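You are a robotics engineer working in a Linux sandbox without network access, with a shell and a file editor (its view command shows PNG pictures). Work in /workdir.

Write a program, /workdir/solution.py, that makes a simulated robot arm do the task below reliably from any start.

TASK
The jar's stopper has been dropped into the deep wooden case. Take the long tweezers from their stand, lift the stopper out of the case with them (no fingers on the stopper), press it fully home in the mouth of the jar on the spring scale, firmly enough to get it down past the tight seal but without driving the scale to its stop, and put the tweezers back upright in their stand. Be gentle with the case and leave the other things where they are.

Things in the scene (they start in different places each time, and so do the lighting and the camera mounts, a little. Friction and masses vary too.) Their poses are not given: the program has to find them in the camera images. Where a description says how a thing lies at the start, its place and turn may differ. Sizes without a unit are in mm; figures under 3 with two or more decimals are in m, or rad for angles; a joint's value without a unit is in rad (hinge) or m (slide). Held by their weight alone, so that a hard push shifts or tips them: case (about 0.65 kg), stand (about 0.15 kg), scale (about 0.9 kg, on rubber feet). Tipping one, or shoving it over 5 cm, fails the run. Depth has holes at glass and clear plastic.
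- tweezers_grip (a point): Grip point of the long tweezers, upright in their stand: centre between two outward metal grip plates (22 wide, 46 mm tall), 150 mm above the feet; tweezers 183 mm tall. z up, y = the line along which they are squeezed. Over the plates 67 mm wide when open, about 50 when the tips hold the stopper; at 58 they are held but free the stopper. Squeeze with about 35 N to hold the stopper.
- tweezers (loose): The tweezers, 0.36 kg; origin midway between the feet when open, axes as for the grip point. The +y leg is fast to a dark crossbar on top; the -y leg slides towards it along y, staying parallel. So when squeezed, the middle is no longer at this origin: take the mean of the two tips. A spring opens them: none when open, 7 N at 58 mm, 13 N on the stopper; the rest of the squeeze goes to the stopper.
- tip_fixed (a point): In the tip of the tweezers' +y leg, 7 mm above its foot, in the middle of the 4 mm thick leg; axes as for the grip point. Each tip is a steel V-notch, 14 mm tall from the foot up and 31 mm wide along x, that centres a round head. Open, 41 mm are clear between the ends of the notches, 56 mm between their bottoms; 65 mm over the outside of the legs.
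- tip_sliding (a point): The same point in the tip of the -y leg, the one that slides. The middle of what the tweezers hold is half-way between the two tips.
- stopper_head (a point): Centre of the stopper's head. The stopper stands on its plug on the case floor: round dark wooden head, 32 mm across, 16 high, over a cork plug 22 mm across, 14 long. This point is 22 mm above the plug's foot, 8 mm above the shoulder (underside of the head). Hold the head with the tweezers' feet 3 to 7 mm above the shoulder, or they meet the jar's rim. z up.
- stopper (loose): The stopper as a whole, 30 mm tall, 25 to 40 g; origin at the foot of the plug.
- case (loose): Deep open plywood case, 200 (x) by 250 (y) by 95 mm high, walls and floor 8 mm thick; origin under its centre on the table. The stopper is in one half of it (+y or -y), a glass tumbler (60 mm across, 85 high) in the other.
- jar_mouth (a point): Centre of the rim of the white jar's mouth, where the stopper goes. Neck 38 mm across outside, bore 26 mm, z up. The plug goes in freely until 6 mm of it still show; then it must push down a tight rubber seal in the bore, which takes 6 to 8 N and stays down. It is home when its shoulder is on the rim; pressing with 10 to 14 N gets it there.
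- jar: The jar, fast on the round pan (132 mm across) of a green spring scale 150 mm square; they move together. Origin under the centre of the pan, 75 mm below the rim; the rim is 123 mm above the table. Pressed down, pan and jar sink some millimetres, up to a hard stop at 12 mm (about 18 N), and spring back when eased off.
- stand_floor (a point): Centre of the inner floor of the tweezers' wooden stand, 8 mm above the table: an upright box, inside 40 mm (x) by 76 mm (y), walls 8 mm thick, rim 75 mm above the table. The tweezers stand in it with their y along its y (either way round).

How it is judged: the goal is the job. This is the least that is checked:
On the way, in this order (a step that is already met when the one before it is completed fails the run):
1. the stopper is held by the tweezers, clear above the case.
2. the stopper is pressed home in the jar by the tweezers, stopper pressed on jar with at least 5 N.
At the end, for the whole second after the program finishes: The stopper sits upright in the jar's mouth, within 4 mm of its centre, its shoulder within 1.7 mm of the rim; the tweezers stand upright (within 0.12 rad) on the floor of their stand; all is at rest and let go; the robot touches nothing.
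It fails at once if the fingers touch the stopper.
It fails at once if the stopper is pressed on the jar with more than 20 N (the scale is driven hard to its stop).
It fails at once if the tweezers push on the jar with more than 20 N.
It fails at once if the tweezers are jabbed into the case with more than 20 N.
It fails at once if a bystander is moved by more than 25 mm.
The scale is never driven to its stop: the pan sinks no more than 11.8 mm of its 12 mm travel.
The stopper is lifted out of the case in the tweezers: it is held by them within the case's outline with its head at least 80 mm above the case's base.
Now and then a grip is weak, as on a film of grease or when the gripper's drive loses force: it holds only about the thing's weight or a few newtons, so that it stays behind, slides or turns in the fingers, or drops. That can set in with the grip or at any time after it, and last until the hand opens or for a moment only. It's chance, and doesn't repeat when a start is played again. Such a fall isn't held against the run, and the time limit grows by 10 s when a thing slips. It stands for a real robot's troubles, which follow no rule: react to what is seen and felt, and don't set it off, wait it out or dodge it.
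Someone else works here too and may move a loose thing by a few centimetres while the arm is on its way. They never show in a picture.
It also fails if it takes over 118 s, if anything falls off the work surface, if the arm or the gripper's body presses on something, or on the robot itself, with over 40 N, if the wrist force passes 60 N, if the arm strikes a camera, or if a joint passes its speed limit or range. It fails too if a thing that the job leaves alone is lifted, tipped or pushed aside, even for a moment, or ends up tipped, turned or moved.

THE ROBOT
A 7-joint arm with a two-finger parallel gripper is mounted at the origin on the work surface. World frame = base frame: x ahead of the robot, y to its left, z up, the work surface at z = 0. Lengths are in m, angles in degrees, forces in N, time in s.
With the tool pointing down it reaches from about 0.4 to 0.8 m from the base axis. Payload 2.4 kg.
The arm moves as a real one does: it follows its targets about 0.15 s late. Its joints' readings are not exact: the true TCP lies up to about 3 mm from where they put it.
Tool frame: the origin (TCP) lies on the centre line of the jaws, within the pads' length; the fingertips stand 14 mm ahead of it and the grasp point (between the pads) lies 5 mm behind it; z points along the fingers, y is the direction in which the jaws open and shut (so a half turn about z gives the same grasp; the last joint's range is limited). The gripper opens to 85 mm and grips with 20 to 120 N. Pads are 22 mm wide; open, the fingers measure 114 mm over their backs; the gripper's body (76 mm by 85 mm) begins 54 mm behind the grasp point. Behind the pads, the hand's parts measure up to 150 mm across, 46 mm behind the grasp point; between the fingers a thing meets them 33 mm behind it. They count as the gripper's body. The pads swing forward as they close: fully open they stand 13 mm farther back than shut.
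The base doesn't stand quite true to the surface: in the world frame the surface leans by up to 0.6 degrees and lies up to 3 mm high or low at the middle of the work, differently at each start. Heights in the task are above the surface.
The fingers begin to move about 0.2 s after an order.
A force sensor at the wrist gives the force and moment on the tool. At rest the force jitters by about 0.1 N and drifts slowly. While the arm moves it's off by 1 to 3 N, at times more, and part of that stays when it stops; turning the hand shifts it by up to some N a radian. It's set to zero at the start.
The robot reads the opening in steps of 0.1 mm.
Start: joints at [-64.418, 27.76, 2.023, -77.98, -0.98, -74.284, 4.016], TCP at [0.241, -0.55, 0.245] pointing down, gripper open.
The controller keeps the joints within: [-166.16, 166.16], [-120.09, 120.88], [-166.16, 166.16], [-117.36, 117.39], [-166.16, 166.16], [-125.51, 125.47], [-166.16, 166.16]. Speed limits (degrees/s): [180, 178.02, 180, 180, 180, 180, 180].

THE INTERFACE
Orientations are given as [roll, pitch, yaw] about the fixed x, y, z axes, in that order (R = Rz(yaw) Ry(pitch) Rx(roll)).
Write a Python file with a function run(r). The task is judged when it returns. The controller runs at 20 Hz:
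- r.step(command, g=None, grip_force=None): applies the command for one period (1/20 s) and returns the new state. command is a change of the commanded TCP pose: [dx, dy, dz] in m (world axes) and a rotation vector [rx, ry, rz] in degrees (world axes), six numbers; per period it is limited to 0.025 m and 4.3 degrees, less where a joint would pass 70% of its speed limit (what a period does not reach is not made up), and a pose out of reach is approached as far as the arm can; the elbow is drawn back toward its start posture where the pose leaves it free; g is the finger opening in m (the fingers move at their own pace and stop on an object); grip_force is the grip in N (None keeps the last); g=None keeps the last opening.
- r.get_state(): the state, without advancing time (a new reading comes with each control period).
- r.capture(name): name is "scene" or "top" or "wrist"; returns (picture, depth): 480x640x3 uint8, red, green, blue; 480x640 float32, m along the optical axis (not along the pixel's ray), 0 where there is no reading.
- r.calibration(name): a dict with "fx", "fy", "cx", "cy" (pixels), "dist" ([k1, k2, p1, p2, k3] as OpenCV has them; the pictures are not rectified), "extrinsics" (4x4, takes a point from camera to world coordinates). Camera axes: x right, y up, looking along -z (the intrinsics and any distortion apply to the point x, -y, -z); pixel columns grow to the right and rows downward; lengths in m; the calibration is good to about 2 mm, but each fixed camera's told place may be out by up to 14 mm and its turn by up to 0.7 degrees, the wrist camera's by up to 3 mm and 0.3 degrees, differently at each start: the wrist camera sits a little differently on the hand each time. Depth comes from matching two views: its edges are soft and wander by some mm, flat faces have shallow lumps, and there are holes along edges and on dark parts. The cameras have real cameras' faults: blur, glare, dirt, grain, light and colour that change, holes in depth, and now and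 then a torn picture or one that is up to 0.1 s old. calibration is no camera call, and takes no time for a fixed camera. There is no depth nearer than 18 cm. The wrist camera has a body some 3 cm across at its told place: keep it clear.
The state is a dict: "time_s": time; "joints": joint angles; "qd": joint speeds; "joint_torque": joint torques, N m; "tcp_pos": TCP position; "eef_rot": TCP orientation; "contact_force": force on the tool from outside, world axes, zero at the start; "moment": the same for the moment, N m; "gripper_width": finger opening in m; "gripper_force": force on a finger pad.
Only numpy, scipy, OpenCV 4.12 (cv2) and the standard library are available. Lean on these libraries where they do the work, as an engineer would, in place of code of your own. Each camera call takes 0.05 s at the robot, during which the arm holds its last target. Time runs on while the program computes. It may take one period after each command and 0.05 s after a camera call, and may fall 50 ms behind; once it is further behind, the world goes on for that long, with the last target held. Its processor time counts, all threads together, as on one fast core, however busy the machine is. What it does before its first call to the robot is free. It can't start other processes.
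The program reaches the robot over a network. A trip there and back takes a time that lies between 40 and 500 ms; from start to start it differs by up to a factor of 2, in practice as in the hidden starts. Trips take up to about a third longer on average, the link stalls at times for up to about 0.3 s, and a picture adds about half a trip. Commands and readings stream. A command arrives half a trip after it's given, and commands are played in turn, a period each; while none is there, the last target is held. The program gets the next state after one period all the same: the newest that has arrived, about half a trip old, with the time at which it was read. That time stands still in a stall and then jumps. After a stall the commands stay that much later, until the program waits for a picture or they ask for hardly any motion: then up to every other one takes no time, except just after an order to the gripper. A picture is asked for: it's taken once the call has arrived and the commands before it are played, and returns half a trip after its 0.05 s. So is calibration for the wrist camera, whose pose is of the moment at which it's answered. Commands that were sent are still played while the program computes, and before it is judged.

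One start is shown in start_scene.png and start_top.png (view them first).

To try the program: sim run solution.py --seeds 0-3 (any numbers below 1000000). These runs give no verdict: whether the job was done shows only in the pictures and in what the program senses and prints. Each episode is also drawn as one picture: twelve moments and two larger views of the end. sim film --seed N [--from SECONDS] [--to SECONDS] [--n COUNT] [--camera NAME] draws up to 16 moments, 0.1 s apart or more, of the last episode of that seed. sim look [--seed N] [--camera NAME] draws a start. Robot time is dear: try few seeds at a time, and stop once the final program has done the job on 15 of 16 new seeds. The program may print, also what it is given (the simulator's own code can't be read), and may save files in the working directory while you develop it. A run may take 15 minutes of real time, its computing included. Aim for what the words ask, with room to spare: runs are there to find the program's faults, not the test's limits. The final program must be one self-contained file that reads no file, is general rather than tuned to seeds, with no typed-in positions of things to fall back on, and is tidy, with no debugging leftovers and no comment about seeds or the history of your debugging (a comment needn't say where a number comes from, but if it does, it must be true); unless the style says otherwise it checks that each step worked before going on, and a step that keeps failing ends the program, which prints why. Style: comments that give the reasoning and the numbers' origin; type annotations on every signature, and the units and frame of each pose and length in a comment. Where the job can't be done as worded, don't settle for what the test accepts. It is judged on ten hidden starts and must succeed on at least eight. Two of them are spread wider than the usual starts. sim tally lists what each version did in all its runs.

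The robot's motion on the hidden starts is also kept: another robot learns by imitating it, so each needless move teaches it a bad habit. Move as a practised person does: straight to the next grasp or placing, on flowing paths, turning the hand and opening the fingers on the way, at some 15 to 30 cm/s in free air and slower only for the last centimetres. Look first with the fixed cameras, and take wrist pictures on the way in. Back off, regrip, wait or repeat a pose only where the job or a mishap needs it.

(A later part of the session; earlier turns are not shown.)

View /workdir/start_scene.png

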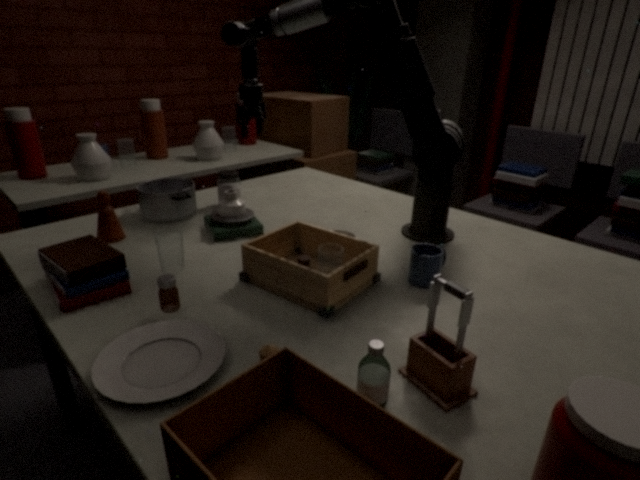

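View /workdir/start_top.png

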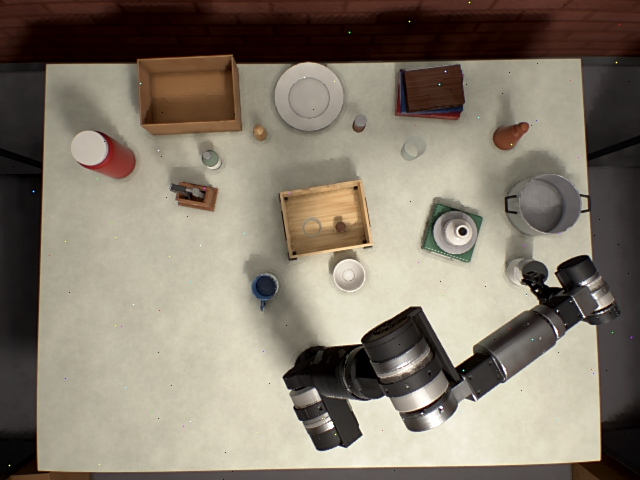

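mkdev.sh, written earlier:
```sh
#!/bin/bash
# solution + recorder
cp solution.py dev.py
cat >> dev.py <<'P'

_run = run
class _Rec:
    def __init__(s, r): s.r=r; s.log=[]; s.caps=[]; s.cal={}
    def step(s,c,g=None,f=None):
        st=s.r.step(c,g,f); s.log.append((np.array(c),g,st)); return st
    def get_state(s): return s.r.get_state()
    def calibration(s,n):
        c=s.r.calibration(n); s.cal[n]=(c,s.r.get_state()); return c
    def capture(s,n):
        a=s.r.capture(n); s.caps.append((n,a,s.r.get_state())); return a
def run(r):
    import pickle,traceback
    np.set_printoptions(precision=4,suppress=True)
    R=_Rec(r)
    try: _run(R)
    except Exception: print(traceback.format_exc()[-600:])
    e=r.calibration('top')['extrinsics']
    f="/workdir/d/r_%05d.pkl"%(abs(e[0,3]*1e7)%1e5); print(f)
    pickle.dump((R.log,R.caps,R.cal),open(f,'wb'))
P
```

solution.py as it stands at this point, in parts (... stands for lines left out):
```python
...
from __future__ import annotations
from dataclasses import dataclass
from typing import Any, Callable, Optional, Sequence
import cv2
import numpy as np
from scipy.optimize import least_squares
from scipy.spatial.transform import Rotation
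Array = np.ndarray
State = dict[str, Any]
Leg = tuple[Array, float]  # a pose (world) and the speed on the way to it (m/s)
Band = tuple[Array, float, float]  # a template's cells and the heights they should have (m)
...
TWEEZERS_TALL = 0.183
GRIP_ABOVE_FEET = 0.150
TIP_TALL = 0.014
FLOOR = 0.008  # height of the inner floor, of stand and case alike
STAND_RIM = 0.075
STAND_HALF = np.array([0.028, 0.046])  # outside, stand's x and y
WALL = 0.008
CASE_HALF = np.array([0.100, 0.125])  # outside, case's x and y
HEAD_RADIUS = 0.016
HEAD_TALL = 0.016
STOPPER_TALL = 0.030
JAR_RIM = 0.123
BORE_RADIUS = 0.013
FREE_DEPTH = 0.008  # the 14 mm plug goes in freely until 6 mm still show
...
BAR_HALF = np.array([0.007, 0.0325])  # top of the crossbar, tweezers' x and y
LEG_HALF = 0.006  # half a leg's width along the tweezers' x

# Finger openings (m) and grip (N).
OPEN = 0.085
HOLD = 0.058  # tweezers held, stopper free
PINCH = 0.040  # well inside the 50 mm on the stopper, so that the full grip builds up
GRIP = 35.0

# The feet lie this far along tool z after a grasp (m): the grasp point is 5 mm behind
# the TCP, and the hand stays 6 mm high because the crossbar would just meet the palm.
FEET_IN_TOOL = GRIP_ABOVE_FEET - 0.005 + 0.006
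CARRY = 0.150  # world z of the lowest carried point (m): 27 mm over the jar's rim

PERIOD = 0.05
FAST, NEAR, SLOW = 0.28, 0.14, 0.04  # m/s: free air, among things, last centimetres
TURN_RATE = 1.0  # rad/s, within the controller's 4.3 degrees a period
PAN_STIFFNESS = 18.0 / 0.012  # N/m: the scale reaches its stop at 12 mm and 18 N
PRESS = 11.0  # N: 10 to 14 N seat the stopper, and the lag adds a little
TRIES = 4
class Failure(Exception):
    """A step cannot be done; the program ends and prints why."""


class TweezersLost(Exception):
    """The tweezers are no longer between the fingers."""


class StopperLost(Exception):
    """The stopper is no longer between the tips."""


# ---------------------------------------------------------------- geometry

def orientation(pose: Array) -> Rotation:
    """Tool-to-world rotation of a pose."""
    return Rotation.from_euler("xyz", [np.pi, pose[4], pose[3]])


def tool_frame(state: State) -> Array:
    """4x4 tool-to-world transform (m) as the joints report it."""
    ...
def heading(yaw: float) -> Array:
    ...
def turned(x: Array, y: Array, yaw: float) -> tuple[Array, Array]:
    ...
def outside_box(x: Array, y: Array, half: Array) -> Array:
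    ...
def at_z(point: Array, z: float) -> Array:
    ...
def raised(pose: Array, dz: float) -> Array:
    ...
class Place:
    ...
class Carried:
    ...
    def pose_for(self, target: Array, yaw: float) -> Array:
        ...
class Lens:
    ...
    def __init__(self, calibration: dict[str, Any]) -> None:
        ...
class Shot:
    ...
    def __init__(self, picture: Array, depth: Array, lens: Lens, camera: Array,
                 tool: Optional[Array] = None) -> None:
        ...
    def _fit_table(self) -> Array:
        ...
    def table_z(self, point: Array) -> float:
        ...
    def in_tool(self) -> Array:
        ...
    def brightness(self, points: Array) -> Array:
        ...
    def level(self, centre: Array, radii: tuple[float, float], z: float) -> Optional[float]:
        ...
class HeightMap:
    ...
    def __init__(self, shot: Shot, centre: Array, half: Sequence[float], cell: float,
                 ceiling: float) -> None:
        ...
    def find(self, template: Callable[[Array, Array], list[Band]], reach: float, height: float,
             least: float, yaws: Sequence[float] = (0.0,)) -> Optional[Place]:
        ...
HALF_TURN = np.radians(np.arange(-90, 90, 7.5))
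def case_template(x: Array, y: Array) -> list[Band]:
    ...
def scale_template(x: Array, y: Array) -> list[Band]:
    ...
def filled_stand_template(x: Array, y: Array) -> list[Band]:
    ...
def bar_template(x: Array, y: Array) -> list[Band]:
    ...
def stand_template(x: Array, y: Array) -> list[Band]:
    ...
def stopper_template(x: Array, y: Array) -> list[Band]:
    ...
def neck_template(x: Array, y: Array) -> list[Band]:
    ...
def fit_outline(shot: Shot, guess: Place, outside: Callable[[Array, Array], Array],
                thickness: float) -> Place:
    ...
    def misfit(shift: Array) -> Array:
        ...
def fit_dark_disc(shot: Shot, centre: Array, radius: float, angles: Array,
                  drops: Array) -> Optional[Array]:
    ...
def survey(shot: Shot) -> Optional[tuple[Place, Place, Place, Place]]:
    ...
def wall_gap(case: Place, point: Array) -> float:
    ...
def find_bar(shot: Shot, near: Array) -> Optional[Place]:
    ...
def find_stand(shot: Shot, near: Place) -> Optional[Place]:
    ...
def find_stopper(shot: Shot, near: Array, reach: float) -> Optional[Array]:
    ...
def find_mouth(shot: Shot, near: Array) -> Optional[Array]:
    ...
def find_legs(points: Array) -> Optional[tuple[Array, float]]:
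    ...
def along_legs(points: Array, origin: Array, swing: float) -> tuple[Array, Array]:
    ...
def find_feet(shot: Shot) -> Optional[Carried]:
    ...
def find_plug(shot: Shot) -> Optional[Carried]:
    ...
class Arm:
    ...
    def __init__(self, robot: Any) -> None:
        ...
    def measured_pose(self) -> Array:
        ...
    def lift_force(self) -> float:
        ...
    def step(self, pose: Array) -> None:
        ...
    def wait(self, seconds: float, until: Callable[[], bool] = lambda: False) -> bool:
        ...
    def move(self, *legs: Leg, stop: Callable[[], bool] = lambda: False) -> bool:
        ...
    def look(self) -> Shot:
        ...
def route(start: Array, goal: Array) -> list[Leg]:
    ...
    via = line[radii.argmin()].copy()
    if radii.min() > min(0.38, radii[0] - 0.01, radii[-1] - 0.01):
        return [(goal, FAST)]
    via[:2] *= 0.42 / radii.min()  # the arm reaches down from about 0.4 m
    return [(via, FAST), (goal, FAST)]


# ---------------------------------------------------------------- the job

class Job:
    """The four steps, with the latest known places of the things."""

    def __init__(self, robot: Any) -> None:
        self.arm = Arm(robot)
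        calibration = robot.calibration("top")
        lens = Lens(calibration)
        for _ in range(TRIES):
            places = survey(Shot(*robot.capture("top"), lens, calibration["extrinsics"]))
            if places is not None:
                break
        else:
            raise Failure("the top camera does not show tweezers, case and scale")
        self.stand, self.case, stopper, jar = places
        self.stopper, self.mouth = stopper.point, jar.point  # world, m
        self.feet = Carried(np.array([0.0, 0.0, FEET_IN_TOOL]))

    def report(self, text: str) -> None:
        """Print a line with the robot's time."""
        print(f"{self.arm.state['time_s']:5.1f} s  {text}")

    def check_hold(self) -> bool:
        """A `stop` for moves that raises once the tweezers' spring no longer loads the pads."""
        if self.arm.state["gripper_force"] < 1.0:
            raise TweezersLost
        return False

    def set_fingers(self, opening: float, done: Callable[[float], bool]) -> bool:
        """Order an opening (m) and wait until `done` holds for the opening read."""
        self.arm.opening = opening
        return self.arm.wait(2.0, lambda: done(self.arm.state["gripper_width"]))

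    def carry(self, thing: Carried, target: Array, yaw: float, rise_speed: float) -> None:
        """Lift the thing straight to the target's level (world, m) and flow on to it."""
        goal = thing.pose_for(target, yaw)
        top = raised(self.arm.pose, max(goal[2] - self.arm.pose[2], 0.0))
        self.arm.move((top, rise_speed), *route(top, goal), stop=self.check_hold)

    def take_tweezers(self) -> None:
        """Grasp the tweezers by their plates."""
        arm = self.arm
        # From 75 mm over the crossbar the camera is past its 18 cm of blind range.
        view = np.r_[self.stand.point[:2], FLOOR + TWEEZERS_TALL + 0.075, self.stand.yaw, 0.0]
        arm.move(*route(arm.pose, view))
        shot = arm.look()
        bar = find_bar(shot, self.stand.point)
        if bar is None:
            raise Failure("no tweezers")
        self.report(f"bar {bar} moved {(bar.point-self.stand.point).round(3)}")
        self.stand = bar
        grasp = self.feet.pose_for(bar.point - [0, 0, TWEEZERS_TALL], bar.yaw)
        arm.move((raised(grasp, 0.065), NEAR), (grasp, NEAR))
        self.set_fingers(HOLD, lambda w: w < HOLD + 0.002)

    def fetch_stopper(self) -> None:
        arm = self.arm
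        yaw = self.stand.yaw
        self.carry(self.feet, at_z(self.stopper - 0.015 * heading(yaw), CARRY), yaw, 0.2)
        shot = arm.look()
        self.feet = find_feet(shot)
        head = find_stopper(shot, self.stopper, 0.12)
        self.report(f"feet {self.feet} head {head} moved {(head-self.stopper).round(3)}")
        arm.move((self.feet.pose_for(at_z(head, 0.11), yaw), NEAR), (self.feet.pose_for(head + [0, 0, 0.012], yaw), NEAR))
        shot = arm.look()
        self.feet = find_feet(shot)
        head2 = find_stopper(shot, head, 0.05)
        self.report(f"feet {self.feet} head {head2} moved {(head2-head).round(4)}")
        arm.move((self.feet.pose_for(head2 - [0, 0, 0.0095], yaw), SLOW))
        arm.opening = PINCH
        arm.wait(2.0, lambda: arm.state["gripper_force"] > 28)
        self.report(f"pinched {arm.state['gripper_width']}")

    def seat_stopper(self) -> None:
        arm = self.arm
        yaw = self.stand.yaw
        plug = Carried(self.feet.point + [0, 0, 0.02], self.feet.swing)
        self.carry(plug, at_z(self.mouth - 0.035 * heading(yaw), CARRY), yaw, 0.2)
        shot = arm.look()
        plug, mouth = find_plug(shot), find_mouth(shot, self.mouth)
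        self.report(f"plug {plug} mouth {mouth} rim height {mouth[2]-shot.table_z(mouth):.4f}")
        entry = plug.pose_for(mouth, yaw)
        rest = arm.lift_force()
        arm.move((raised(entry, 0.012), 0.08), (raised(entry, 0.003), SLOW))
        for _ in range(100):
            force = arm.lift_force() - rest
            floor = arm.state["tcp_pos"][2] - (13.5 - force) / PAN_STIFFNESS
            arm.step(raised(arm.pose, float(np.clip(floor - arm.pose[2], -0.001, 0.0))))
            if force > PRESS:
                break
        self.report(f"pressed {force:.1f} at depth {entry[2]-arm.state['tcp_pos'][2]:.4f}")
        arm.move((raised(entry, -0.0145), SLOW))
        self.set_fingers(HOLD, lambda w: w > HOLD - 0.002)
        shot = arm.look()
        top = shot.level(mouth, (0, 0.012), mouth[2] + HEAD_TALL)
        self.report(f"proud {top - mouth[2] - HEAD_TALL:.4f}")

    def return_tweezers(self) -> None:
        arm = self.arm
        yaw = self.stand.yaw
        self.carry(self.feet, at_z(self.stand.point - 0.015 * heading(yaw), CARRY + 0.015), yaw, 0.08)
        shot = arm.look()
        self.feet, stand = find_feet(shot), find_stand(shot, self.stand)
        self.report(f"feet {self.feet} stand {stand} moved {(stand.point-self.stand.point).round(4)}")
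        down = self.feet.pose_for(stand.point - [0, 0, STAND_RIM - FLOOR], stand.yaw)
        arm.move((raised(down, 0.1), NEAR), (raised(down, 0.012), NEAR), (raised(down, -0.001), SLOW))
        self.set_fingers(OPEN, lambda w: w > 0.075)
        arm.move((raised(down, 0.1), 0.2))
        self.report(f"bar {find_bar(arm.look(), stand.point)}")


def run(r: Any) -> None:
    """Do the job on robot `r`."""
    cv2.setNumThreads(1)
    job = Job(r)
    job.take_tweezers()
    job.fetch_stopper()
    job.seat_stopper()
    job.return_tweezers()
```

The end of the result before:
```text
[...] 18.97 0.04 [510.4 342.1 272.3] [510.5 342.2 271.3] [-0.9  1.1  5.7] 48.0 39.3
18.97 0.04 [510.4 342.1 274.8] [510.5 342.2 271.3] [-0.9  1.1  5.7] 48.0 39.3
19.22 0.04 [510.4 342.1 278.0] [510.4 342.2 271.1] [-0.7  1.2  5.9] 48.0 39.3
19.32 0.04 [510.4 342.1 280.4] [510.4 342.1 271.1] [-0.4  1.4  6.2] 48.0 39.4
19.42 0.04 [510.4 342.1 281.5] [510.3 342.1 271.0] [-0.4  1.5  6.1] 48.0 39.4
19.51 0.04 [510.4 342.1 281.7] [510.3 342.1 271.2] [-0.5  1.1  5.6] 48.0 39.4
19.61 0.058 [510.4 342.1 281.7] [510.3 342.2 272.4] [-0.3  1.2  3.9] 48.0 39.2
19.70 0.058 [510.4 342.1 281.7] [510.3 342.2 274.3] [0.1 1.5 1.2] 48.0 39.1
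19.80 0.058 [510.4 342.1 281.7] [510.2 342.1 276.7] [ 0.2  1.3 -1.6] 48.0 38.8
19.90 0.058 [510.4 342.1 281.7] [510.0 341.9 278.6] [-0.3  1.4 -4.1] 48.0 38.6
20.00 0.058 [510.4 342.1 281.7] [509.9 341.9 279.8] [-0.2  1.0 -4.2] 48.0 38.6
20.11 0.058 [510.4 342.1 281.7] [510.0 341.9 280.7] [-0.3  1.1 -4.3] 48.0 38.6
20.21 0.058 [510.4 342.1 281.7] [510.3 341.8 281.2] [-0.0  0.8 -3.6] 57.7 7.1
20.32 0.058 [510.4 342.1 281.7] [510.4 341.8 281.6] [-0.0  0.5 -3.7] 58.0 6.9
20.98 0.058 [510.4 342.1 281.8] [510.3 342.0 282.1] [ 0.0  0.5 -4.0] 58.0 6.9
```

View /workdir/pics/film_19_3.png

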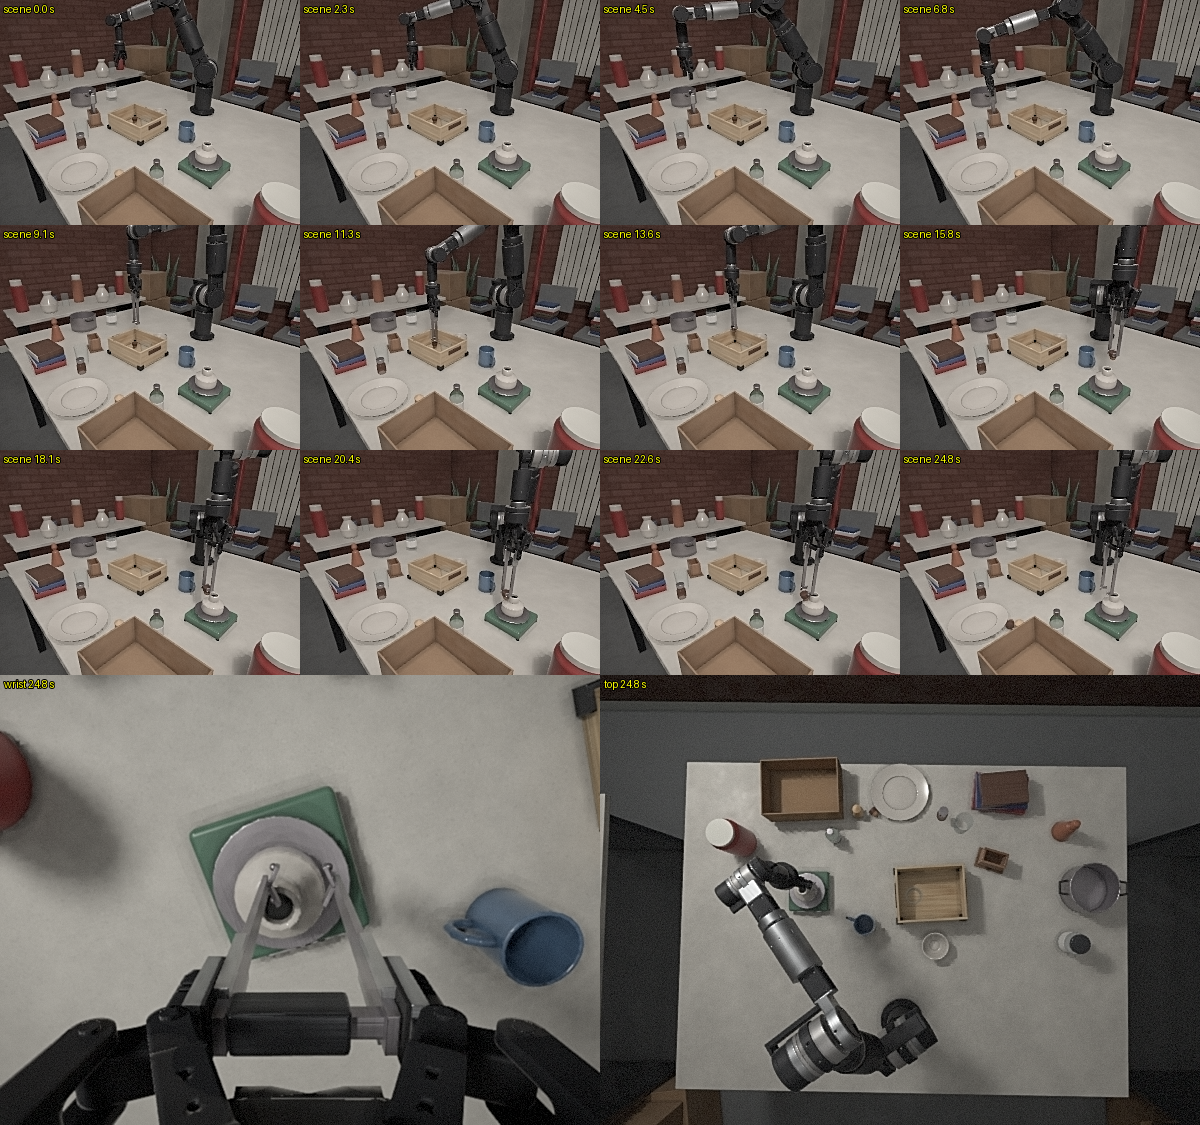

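```bash
cd /workdir; python3 - <<'E'
s=open('solution.py').read()
s=s[:s.index('# ---------------------------------------------------------------- the job')]
s=s.replace('GRIP = 35.0','GRIP = 40.0  # a little over the advised 35 N: at 35 N the head can slide in the tips at 11 N')
s=s.replace('''class StopperLost(Exception):
    """The stopper is no longer between the tips."""
''','''class StopperLost(Exception):
    """The stopper is no longer between the tips."""


class GripSlipped(Exception):
    """The tweezers have slid or swung so far in the fingers that they need a new grasp."""
''')
s+='''# ---------------------------------------------------------------- the job

class Job:
    """The four steps, with the latest known places of the things (world, m)."""

    def __init__(self, robot: Any) -> None:
        self.arm = Arm(robot)
        calibration = robot.calibration("top")
        lens = Lens(calibration)
        for _ in range(TRIES):
            places = survey(Shot(*robot.capture("top"), lens, calibration["extrinsics"]))
            if places is not None:
                break
        else:
            raise Failure("the top camera does not show tweezers, case and scale")
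        self.stand, self.case, stopper, jar = places
        self.stopper, self.mouth = stopper.point, jar.point
        self.yaw = self.stand.yaw  # the stopper is round, so the hand need not turn for it
        self.feet = Carried(np.array([0.0, 0.0, FEET_IN_TOOL]))
        self.holding = False
        self.seated = False

    def report(self, text: str) -> None:
        """Print a line with the robot's time."""
        print(f"{self.arm.state['time_s']:5.1f} s  {text}")

    def check_hold(self) -> bool:
        """Raise if tweezers or stopper have gone; otherwise false, to serve as a `stop`."""
        state = self.arm.state
        if state["gripper_force"] < 0.5:  # even at 58 mm their spring loads the pads with 7 N
            raise TweezersLost
        if self.arm.opening == PINCH and state["gripper_width"] < ON_STOPPER[0]:
            raise StopperLost
        return False

    def push_over(self, limit: float) -> Callable[[], bool]:
        """A `stop` for descents: the upward force has grown by `limit` (N) from now."""
        rest = self.arm.lift_force()
        return lambda: self.arm.lift_force() - rest > limit

    def set_fingers(self, opening: float, done: Callable[[State], bool]) -> bool:
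        """Order an opening (m) and wait until `done` holds for the state."""
        self.arm.opening = opening
        return self.arm.wait(2.0, lambda: done(self.arm.state))

    def carry(self, goal: Array, level: float, rise_speed: float) -> None:
        """Lift the TCP straight to world z `level` (m), flow across and down to a pose."""
        pose = self.arm.pose
        top = raised(pose, max(level - pose[2], 0.0))
        over = raised(goal, max(level - goal[2], 0.0))
        self.arm.move((top, rise_speed), *route(top, over), (goal, NEAR), stop=self.check_hold)

    def see_feet(self, shot: Shot) -> None:
        """Measure how the tweezers sit in the fingers now."""
        self.check_hold()
        self.feet = find_feet(shot) or self.feet
        self.report(f"feet {self.feet}")

    def take_tweezers(self) -> None:
        """Grasp the tweezers by their plates."""
        arm = self.arm
        self.feet = Carried(np.array([0.0, 0.0, FEET_IN_TOOL]))
        for _ in range(TRIES):
            # From 75 mm over the crossbar the camera is past its 18 cm of blind range.
            view = np.r_[self.stand.point[:2], FLOOR + TWEEZERS_TALL + 0.075, self.stand.yaw, 0.0]
            arm.move(*route(arm.pose, view))
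            shot = arm.look()
            bar = find_bar(shot, self.stand.point)
            stand = None if bar is None else find_stand(shot, bar)
            if stand is None:
                self.report("no upright tweezers seen in the stand")
                continue
            self.report(f"bar {bar} stand {stand}")
            grasp = self.feet.pose_for(bar.point - [0, 0, TWEEZERS_TALL], bar.yaw)
            # Look again with the fingertips 12 mm over the crossbar, the last place where
            # a moved stand does no harm. Only the stand is far enough away for depth.
            arm.move((raised(grasp, TWEEZERS_TALL - FEET_IN_TOOL + 0.013), NEAR))
            self.stand = find_stand(arm.look(), stand) or stand
            self.report(f"stand {self.stand}")
            if np.linalg.norm(self.stand.point - stand.point) > 0.005:
                self.report("the stand was moved")
                continue
            if not arm.move((grasp, 0.08), stop=self.push_over(6.0)):
                self.report("the fingers met something over the plates")
                arm.move((raised(grasp, 0.06), NEAR))
                continue
            self.set_fingers(HOLD, lambda s: s["gripper_width"] < HOLD + 0.002)
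            if arm.wait(0.3, lambda: arm.state["gripper_force"] > 3.0):
                self.yaw, self.holding = bar.yaw, True
                return
            self.report("the fingers closed on nothing")
            self.set_fingers(OPEN, lambda s: s["gripper_width"] > 0.075)
        raise Failure("cannot grasp the tweezers")

    def fetch_stopper(self) -> None:
        """Pinch the stopper's head between the tips."""
        arm = self.arm
        for attempt in range(TRIES):
            # Stopping short leaves the stopper in view ahead of the tips.
            short = (0.015 + 0.02 * attempt) * heading(self.yaw)
            view = self.feet.pose_for(at_z(self.stopper - short, CARRY), self.yaw)
            self.carry(view, view[2], 0.2)
            shot = arm.look()
            self.see_feet(shot)
            head = find_stopper(shot, self.stopper, 0.16)
            if head is None:
                self.report("no upright stopper seen")
                continue
            self.report(f"head {head}")
            # Be over the head before the feet pass the rim; look again 12 mm above it.
            arm.move((self.feet.pose_for(at_z(head, 0.115), self.yaw), NEAR),
                     (self.feet.pose_for(head + [0, 0, 0.012], self.yaw), NEAR),
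                     stop=self.check_hold)
            shot = arm.look()
            self.see_feet(shot)
            head = find_stopper(shot, head, 0.05)
            if head is None:
                self.report("the stopper is no longer under the tips")
                continue
            self.report(f"head {head}")
            self.stopper = head
            # The feet end 5 mm over the shoulder: the pads swing 1.5 mm forward as they pinch.
            down = self.feet.pose_for(head - [0, 0, HEAD_TALL - 0.0065], self.yaw)
            legs = [(down, SLOW)]
            if np.linalg.norm(down[:2] - arm.pose[:2]) > 0.004:
                legs.insert(0, (raised(down, arm.pose[2] - down[2]), SLOW))
            pushed = self.push_over(4.0)
            if not arm.move(*legs, stop=pushed):
                self.report("the tips met something")
                continue
            self.set_fingers(PINCH, lambda s: s["gripper_force"] > 0.7 * GRIP)
            self.report(f"pinched {arm.state['gripper_width']}")
            if ON_STOPPER[0] < arm.state["gripper_width"] < ON_STOPPER[1]:
                return
            self.report("the tips missed the head")
            self.set_fingers(HOLD, lambda s: s["gripper_width"] > HOLD - 0.002)
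        raise Failure("cannot pinch the stopper")

    def press(self, entry: Array, rest: float) -> bool:
        """Press down from over `entry`, the pose with the plug's foot level with the rim.

        `rest` is the upward force (N) in free air. The readings are some 0.5 s behind the
        commands, so the command never leads the reading by more than the scale's spring
        can take up within 13.5 N (9 of its 12 mm). False if the plug is not in the bore.
        """
        arm = self.arm
        met_seal = False
        for _ in range(round(8.0 / PERIOD)):
            self.check_hold()
            force, z = arm.lift_force() - rest, arm.state["tcp_pos"][2]
            if not met_seal:
                # Where the load began: the rim comes 8 mm before the seal, all else later.
                onset = entry[2] - z - max(force, 0.0) / PAN_STIFFNESS
                met_seal = force > 3.0
                if onset > FREE_DEPTH + 0.005 or met_seal and onset < FREE_DEPTH / 2:
                    self.report(f"the plug missed the bore {onset}")
                    return False
                if met_seal: self.report(f"onset {onset:.4f}")
            if force > PRESS:
                self.report(f"pressed with {force:.1f} N at {entry[2]-z:.4f} {arm.state['contact_force']}")
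                # Let the pan come back up before the tips let go, or it would toss the stopper.
                arm.move((raised(arm.pose, z + force / PAN_STIFFNESS - arm.pose[2]), SLOW))
                return True
            lowest = z - (13.5 - force) / PAN_STIFFNESS
            arm.step(raised(arm.pose, float(np.clip(lowest - arm.pose[2], -0.001, 0.0))))
        self.report("the force did not build up")
        return False

    def seat_stopper(self) -> None:
        """Put the plug in the jar's mouth, press it home and let it go."""
        arm = self.arm
        # The plug's foot hangs 19 mm under the feet, which the pinch moved 2 mm down.
        plug = Carried(self.feet.point + [0, 0, 0.021], self.feet.swing)
        for _ in range(TRIES):
            # Stopping 35 mm short leaves the whole mouth in view ahead of the stopper.
            view = plug.pose_for(at_z(self.mouth - 0.035 * heading(self.yaw), CARRY), self.yaw)
            self.carry(view, view[2], 0.2)
            shot = arm.look()
            self.check_hold()
            seen, mouth = find_plug(shot), find_mouth(shot, self.mouth)
            if seen is None or mouth is None:
                self.report(f"stopper and mouth are not both in view {seen} {mouth}")
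                continue
            plug, self.mouth = seen, mouth
            self.report(f"plug {plug} mouth {mouth} rim height {mouth[2]-shot.table_z(mouth):.4f}")
            entry, rest = plug.pose_for(mouth, self.yaw), arm.lift_force()
            arm.move((raised(entry, 0.012), 0.08), (raised(entry, 0.003), SLOW),
                     stop=self.check_hold)
            if not self.press(entry, rest):
                continue
            self.set_fingers(HOLD, lambda s: s["gripper_width"] > HOLD - 0.002)
            shot = arm.look()
            top = shot.level(mouth, (0.0, 0.012), mouth[2] + HEAD_TALL)
            if top is None:
                raise StopperLost
            self.report(f"proud {top - mouth[2] - HEAD_TALL:.4f}")
            self.seated = True
            return
        raise Failure("cannot seat the stopper")

    def return_tweezers(self) -> None:
        """Stand the tweezers on the floor of their stand, let go and back away."""
        arm = self.arm
        for _ in range(TRIES):
            short = 0.01 * heading(self.stand.yaw)
            view = self.feet.pose_for(at_z(self.stand.point - short, STAND_RIM + 0.04),
                                      self.stand.yaw)
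            # The seated stopper stands 16 mm over the jar's rim; leave it slowly.
            self.carry(view, CARRY + HEAD_TALL + self.feet.point[2], 0.08)
            shot = arm.look()
            self.see_feet(shot)
            stand = find_stand(shot, self.stand)
            if stand is None:
                self.report("the stand is not in view")
                continue
            self.report(f"stand {stand}")
            self.stand = stand
            down = self.feet.pose_for(stand.point - [0, 0, STAND_RIM - FLOOR], stand.yaw)
            pushed = self.push_over(4.0)
            arm.move((raised(down, 0.09), 0.08), (raised(down, 0.012), NEAR),
                     (raised(down, -0.001), SLOW), stop=pushed)
            if arm.state["tcp_pos"][2] > down[2] + 0.04 and pushed():
                self.report("the feet met the stand's rim")
                continue
            self.set_fingers(OPEN, lambda s: s["gripper_width"] > 0.075)
            self.holding = False
            arm.move((raised(down, 0.105), 0.2))
            self.report(f"bar {find_bar(arm.look(), stand.point)}")
            return
        raise Failure("cannot put the tweezers back")

    def work(self) -> None:
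        """Go through the steps, taking up again where a mishap has undone one."""
        for _ in range(TRIES):
            try:
                if not self.holding:
                    self.take_tweezers()
                if not self.seated:
                    self.fetch_stopper()
                    self.seat_stopper()
                self.return_tweezers()
                self.report("done")
                return
            except TweezersLost:
                self.report("the tweezers slipped out of the fingers")
                self.holding = False
                self.arm.opening = OPEN
            except StopperLost:
                self.report("the stopper slipped out of the tips")
                self.arm.opening = HOLD
        raise Failure("too many mishaps")


def run(r: Any) -> None:
    """Do the job on robot `r`."""
    cv2.setNumThreads(1)  # all threads' time counts, so more of them gain nothing
    try:
        Job(r).work()
    except Failure as failure:
        print(f"Stopped: {failure}")
'''
s=s.replace('GRIP = 40.0','ON_STOPPER = (0.045, 0.053)  # openings that mean the head is pinched: about 50 mm\nGRIP = 40.0')
open('solution.py','w').write(s)
E
./mkdev.sh; sim run dev.py --seeds 3-10 > o.log; cut -c1-190 o.log
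```

```text
seed 3: ran (38.51 s, 0.85 s of it while the program computed)
  peaks (forces smoothed over 0.04 s; joint_speed as a share of its limit): {'wrist_N': 12.1, 'joint_speed': 0.3}; upsets: ['scale was moved 25 mm at 19.3 s']
  printed:
      3.9 s  bar Place(point=array([ 0.6024, -0.3331,  0.1917]), yaw=-0.29384770616822603) stand Place(point=array([ 0.6027, -0.3333,  0.0762]), yaw=-0.2881487862076047)
      5.7 s  stand Place(point=array([ 0.6038, -0.3312,  0.0753]), yaw=-0.29083287711397315)
     10.6 s  feet Carried(point=array([ 0.0009, -0.0008,  0.1529]), swing=-0.0024899968210439017)
     10.6 s  head [ 0.435  -0.1658  0.0379]
     12.5 s  feet Carried(point=array([ 0.001 , -0.0008,  0.153 ]), swing=0.0001458050476982657)
     12.5 s  head [ 0.4352 -0.1674  0.038 ]
     14.2 s  pinched 0.047656
     17.9 s  plug Carried(point=array([ 0.0002, -0.001 ,  0.1738]), swing=2.825025559842418e-05) mouth [0.4908 0.3328 0.125 ] rim height 0.1222
     20.0 s  the plug missed the bore -0.00023539774645542138
     21.5 s  plug Carried(point=array([-0.0001, -0.0005,  0.1732]), swing=0.00527876737752095) mouth [0.4778 0.3541 0.1249] rim height 0.1224
     24.0 s  onset 0.0077
     26.2 s  pressed with 11.2 N at 0.0231 [-1.481   0.4658  7.1594]
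     28.2 s  proud 0.0003
     32.7 s  feet Carried(point=array([ 0.0007, -0.0007,  0.1529]), swing=-0.00409267280330708)
     32.7 s  stand Place(point=array([ 0.6032, -0.3319,  0.0746]), yaw=-0.2808984391766066)
     37.0 s  bar Place(point=array([ 0.6026, -0.3336,  0.1917]), yaw=-0.290440445751046)
     37.0 s  done
    /workdir/d/r_19508.pkl
seed 4: ran (31.99 s, 0.92 s of it while the program computed)
  peaks (forces smoothed over 0.04 s; joint_speed as a share of its limit): {'wrist_N': 13.35, 'joint_speed': 0.19}
  printed:
      3.1 s  bar Place(point=array([ 0.482 , -0.3681,  0.1931]), yaw=-0.2750611780930898) stand Place(point=array([ 0.4812, -0.3686,  0.0772]), yaw=-0.26786385938625007)
      4.8 s  stand Place(point=array([ 0.4816, -0.3678,  0.0767]), yaw=-0.2693775579739701)
     10.3 s  feet Carried(point=array([-0.0003, -0.0001,  0.1521]), swing=-0.016088301058492297)
     10.3 s  head [0.5291 0.1608 0.0395]
     12.1 s  feet Carried(point=array([ 0.0003, -0.0002,  0.152 ]), swing=-0.01012602906677049)
     12.1 s  head [0.5274 0.161  0.039 ]
     13.7 s  pinched 0.047804
     16.6 s  plug Carried(point=array([-0.0014,  0.    ,  0.1719]), swing=-0.012221833981805935) mouth [0.4839 0.4205 0.1245] rim height 0.1225
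     18.9 s  onset 0.0078
     20.2 s  pressed with 11.3 N at 0.0219 [ 0.7701 -1.2339  7.476 ]
     21.9 s  proud 0.0001
     26.6 s  feet Carried(point=array([-0.    , -0.0003,  0.1523]), swing=-0.014822930414630446)
     26.6 s  stand Place(point=array([ 0.482 , -0.3684,  0.0766]), yaw=-0.2566661252573722)
     30.5 s  bar Place(point=array([ 0.4841, -0.367 ,  0.1933]), yaw=-0.25101357093968235)
     30.5 s  done
    /workdir/d/r_96610.pkl
seed 5: ran (33.42 s, 0.85 s of it while the program computed)
  peaks (forces smoothed over 0.04 s; joint_speed as a share of its limit): {'wrist_N': 10.46, 'joint_speed': 0.21}
  printed:
      5.5 s  bar Place(point=array([0.3561, 0.2844, 0.1918]), yaw=-0.3765993057816314) stand Place(point=array([0.3551, 0.285 , 0.0759]), yaw=-0.37154164515039073)
      7.4 s  stand Place(point=array([0.3553, 0.2849, 0.076 ]), yaw=-0.3685610745473991)
     12.0 s  feet Carried(point=array([-0.0019,  0.0006,  0.1531]), swing=-0.009111412588794589)
     12.0 s  head [0.5044 0.029  0.0369]
     13.8 s  feet Carried(point=array([-0.0019,  0.0006,  0.1532]), swing=-0.00986953967337577)
     13.8 s  head [0.5042 0.0267 0.0363]
     15.4 s  pinched 0.047656
     18.4 s  plug Carried(point=array([-0.0022,  0.0008,  0.1733]), swing=-0.005440163964450862) mouth [ 0.4701 -0.2918  0.1186] rim height 0.1226
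     20.8 s  onset 0.0071
     21.9 s  pressed with 11.5 N at 0.0210 [-0.4571  0.2238  7.7187]
     23.7 s  proud 0.0009
     28.1 s  feet Carried(point=array([-0.0018,  0.0005,  0.153 ]), swing=-0.00769372998784106)
     28.1 s  stand Place(point=array([0.355 , 0.2844, 0.076 ]), yaw=-0.3685784966902397)
     31.9 s  bar Place(point=array([0.3557, 0.2815, 0.1925]), yaw=-0.38516363614300403)
     31.9 s  done
    /workdir/d/r_20591.pkl
seed 6: ran (33.38 s, 0.87 s of it while the program computed)
  peaks (forces smoothed over 0.04 s; joint_speed as a share of its limit): {'wrist_N': 9.94, 'joint_speed': 0.19}
  printed:
      5.6 s  bar Place(point=array([0.4681, 0.3236, 0.197 ]), yaw=-0.15075557022465058) stand Place(point=array([0.4659, 0.3234, 0.0814]), yaw=-0.13492576310805554)
      7.4 s  stand Place(point=array([0.4665, 0.3233, 0.0814]), yaw=-0.1460254999711826)
     11.5 s  feet Carried(point=array([-0.0023,  0.0006,  0.1526]), swing=-0.013349801441274409)
     11.5 s  head [0.4879 0.1465 0.0443]
     13.2 s  feet Carried(point=array([-0.0024,  0.0007,  0.1528]), swing=-0.015576006818293261)
     13.2 s  head [0.4882 0.1457 0.0437]
     14.9 s  pinched 0.047656
     18.1 s  plug Carried(point=array([-0.0034,  0.0011,  0.1735]), swing=-0.005049186655194259) mouth [ 0.4976 -0.273   0.1282] rim height 0.1225
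     20.4 s  onset 0.0072
     22.4 s  pressed with 11.0 N at 0.0216 [-2.894   0.3897  6.9915]
     24.3 s  proud 0.0007
     28.2 s  feet Carried(point=array([-0.0021,  0.0006,  0.1527]), swing=-0.007877825994096282)
     28.2 s  stand Place(point=array([0.4655, 0.3233, 0.0808]), yaw=-0.13542370409236623)
     31.9 s  bar Place(point=array([0.467 , 0.323 , 0.1977]), yaw=-0.15399938238711983)
     31.9 s  done
    /workdir/d/r_05990.pkl
seed 7: ran (32.08 s, 0.9 s of it while the program computed)
  peaks (forces smoothed over 0.04 s; joint_speed as a share of its limit): {'wrist_N': 12.63, 'joint_speed': 0.18}
  printed:
      3.6 s  bar Place(point=array([ 0.6121, -0.3094,  0.1908]), yaw=0.2535978716601611) stand Place(point=array([ 0.6114, -0.3098,  0.0742]), yaw=0.23535734030923797)
      5.2 s  stand Place(point=array([ 0.6121, -0.3074,  0.0738]), yaw=0.25406936831450744)
     10.6 s  feet Carried(point=array([ 0.0007, -0.0016,  0.1542]), swing=-0.004637106225527355)
     10.6 s  head [0.5404 0.1658 0.0403]
     12.4 s  feet Carried(point=array([ 0.0008, -0.0015,  0.154 ]), swing=-0.008712543100687217)
     12.4 s  head [0.5409 0.1662 0.041 ]
     14.0 s  pinched 0.047656
     16.6 s  plug Carried(point=array([-0.0004, -0.0017,  0.1751]), swing=-0.005346398442295039) mouth [0.4843 0.3971 0.1274] rim height 0.1229
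     19.0 s  onset 0.0072
     20.5 s  pressed with 11.1 N at 0.0205 [-3.6231  1.5204  7.0544]
     22.3 s  proud 0.0006
     26.7 s  feet Carried(point=array([ 0.0011, -0.0016,  0.1544]), swing=-0.004174974730526199)
     26.7 s  stand Place(point=array([ 0.6121, -0.3079,  0.0728]), yaw=0.2561474605967879)
     30.6 s  bar Place(point=array([ 0.6128, -0.3114,  0.1908]), yaw=0.239796368035135)
     30.6 s  done
    /workdir/d/r_10135.pkl
seed 8: ran (33.22 s, 0.91 s of it while the program computed)
  peaks (forces smoothed over 0.04 s; joint_speed as a share of its limit): {'wrist_N': 11.57, 'joint_speed': 0.24}
  printed:
      5.4 s  bar Place(point=array([0.4801, 0.2922, 0.1932]), yaw=-0.10770971123967778) stand Place(point=array([0.4785, 0.291 , 0.0781]), yaw=-0.11904635157917458)
      7.1 s  stand Place(point=array([0.4778, 0.2919, 0.0769]), yaw=-0.107453400764072)
     11.6 s  feet Carried(point=array([-0.0034, -0.0007,  0.1525]), swing=-0.015574588748579189)
     11.6 s  head [0.4557 0.0945 0.0414]
     13.4 s  feet Carried(point=array([-0.0036, -0.0007,  0.1525]), swing=-0.017639301370667635)
     13.4 s  head [0.4565 0.094  0.0407]
     15.0 s  pinched 0.047656
     18.3 s  plug Carried(point=array([-0.0046,  0.0001,  0.1731]), swing=-0.013859363323696288) mouth [ 0.327  -0.2765  0.1273] rim height 0.1221
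     20.6 s  onset 0.0082
     21.8 s  pressed with 11.2 N at 0.0223 [2.2222 1.0495 7.2246]
     23.6 s  proud -0.0001
     27.8 s  feet Carried(point=array([-0.0034, -0.0007,  0.1526]), swing=-0.01607516309948598)
     27.8 s  stand Place(point=array([0.4767, 0.2907, 0.0765]), yaw=-0.11291736526607603)
     31.7 s  bar Place(point=array([0.4788, 0.2922, 0.1932]), yaw=-0.1196561444996208)
     31.7 s  done
    /workdir/d/r_33454.pkl
seed 9: ran (34.72 s, 0.91 s of it while the program computed)
  peaks (forces smoothed over 0.04 s; joint_speed as a share of its limit): {'wrist_N': 11.13, 'joint_speed': 0.22}
  printed:
      5.7 s  bar Place(point=array([0.3791, 0.3327, 0.1912]), yaw=0.3231965998046624) stand Place(point=array([0.3782, 0.331 , 0.0755]), yaw=0.32954071689659264)
      7.8 s  stand Place(point=array([0.378 , 0.3311, 0.0757]), yaw=0.33102131103192406)
     12.8 s  feet Carried(point=array([-0.0016,  0.0012,  0.1525]), swing=0.0005880287683306453)
     12.8 s  head [ 0.4389 -0.0437  0.0395]
     14.5 s  feet Carried(point=array([-0.0022,  0.0013,  0.1526]), swing=-0.0075113921028703385)
     14.5 s  head [ 0.438  -0.045   0.0395]
     16.0 s  pinched 0.047804
     19.1 s  plug Carried(point=array([-0.004 ,  0.0017,  0.173 ]), swing=-0.0053222433156979235) mouth [ 0.4565 -0.3746  0.1259] rim height 0.1221
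     21.3 s  onset 0.0079
     22.6 s  pressed with 11.1 N at 0.0214 [-1.5357  2.9407  7.1332]
     24.6 s  proud 0.0003
     29.4 s  feet Carried(point=array([-0.002 ,  0.0012,  0.1524]), swing=-0.005895261438511223)
     29.4 s  stand Place(point=array([0.3782, 0.331 , 0.0758]), yaw=0.33116744386402186)
     33.2 s  bar Place(point=array([0.3787, 0.3322, 0.192 ]), yaw=0.31985833197811586)
     33.2 s  done
    /workdir/d/r_78030.pkl
seed 10: ran (35.4 s, 0.83 s of it while the program computed)
  peaks (forces smoothed over 0.04 s; joint_speed as a share of its limit): {'wrist_N': 9.69, 'joint_speed': 0.23}
  printed:
      3.7 s  bar Place(point=array([ 0.4489, -0.3379,  0.1902]), yaw=0.2532515751556805) stand Place(point=array([ 0.4471, -0.3383,  0.0741]), yaw=0.2725364238012071)
      5.5 s  stand Place(point=array([ 0.4469, -0.3377,  0.074 ]), yaw=0.2593070413908208)
     10.9 s  feet Carried(point=array([-0.0008, -0.0029,  0.152 ]), swing=-0.008865160941222196)
     10.9 s  head [0.6078 0.0768 0.0385]
     12.8 s  feet Carried(point=array([-0.0003, -0.0028,  0.1517]), swing=-0.0015384277081769103)
     12.8 s  head [0.6069 0.0771 0.0381]
     14.6 s  pinched 0.047804
     18.0 s  plug Carried(point=array([-0.0024, -0.0029,  0.1719]), swing=-0.01292579193434228) mouth [0.3688 0.3678 0.1262] rim height 0.1227
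     20.6 s  onset 0.0071
     23.1 s  pressed with 11.3 N at 0.0259 [ 0.3194 -0.9096  7.5476]
     25.0 s  proud 0.0008
     29.7 s  feet Carried(point=array([-0.0007, -0.003 ,  0.1517]), swing=-0.007905664766343981)
     29.7 s  stand Place(point=array([ 0.4478, -0.3383,  0.0749]), yaw=0.2684745315961248)
     33.8 s  bar Place(point=array([ 0.45  , -0.3404,  0.1908]), yaw=0.26842136816001017)
     33.8 s  done
    /workdir/d/r_50849.pkl
seed 3 drawn, picture: /workdir/pics/film_27_3.png
seed 4 drawn, picture: /workdir/pics/film_27_4.png
seed 5 drawn, picture: /workdir/pics/film_27_5.png
seed 6 drawn, picture: /workdir/pics/film_27_6.png
seed 7 drawn, picture: /workdir/pics/film_27_7.png
seed 8 drawn, picture: /workdir/pics/film_27_8.png
seed 9 drawn, picture: /workdir/pics/film_27_9.png
seed 10 drawn, picture: /workdir/pics/film_27_10.png
8 run
```

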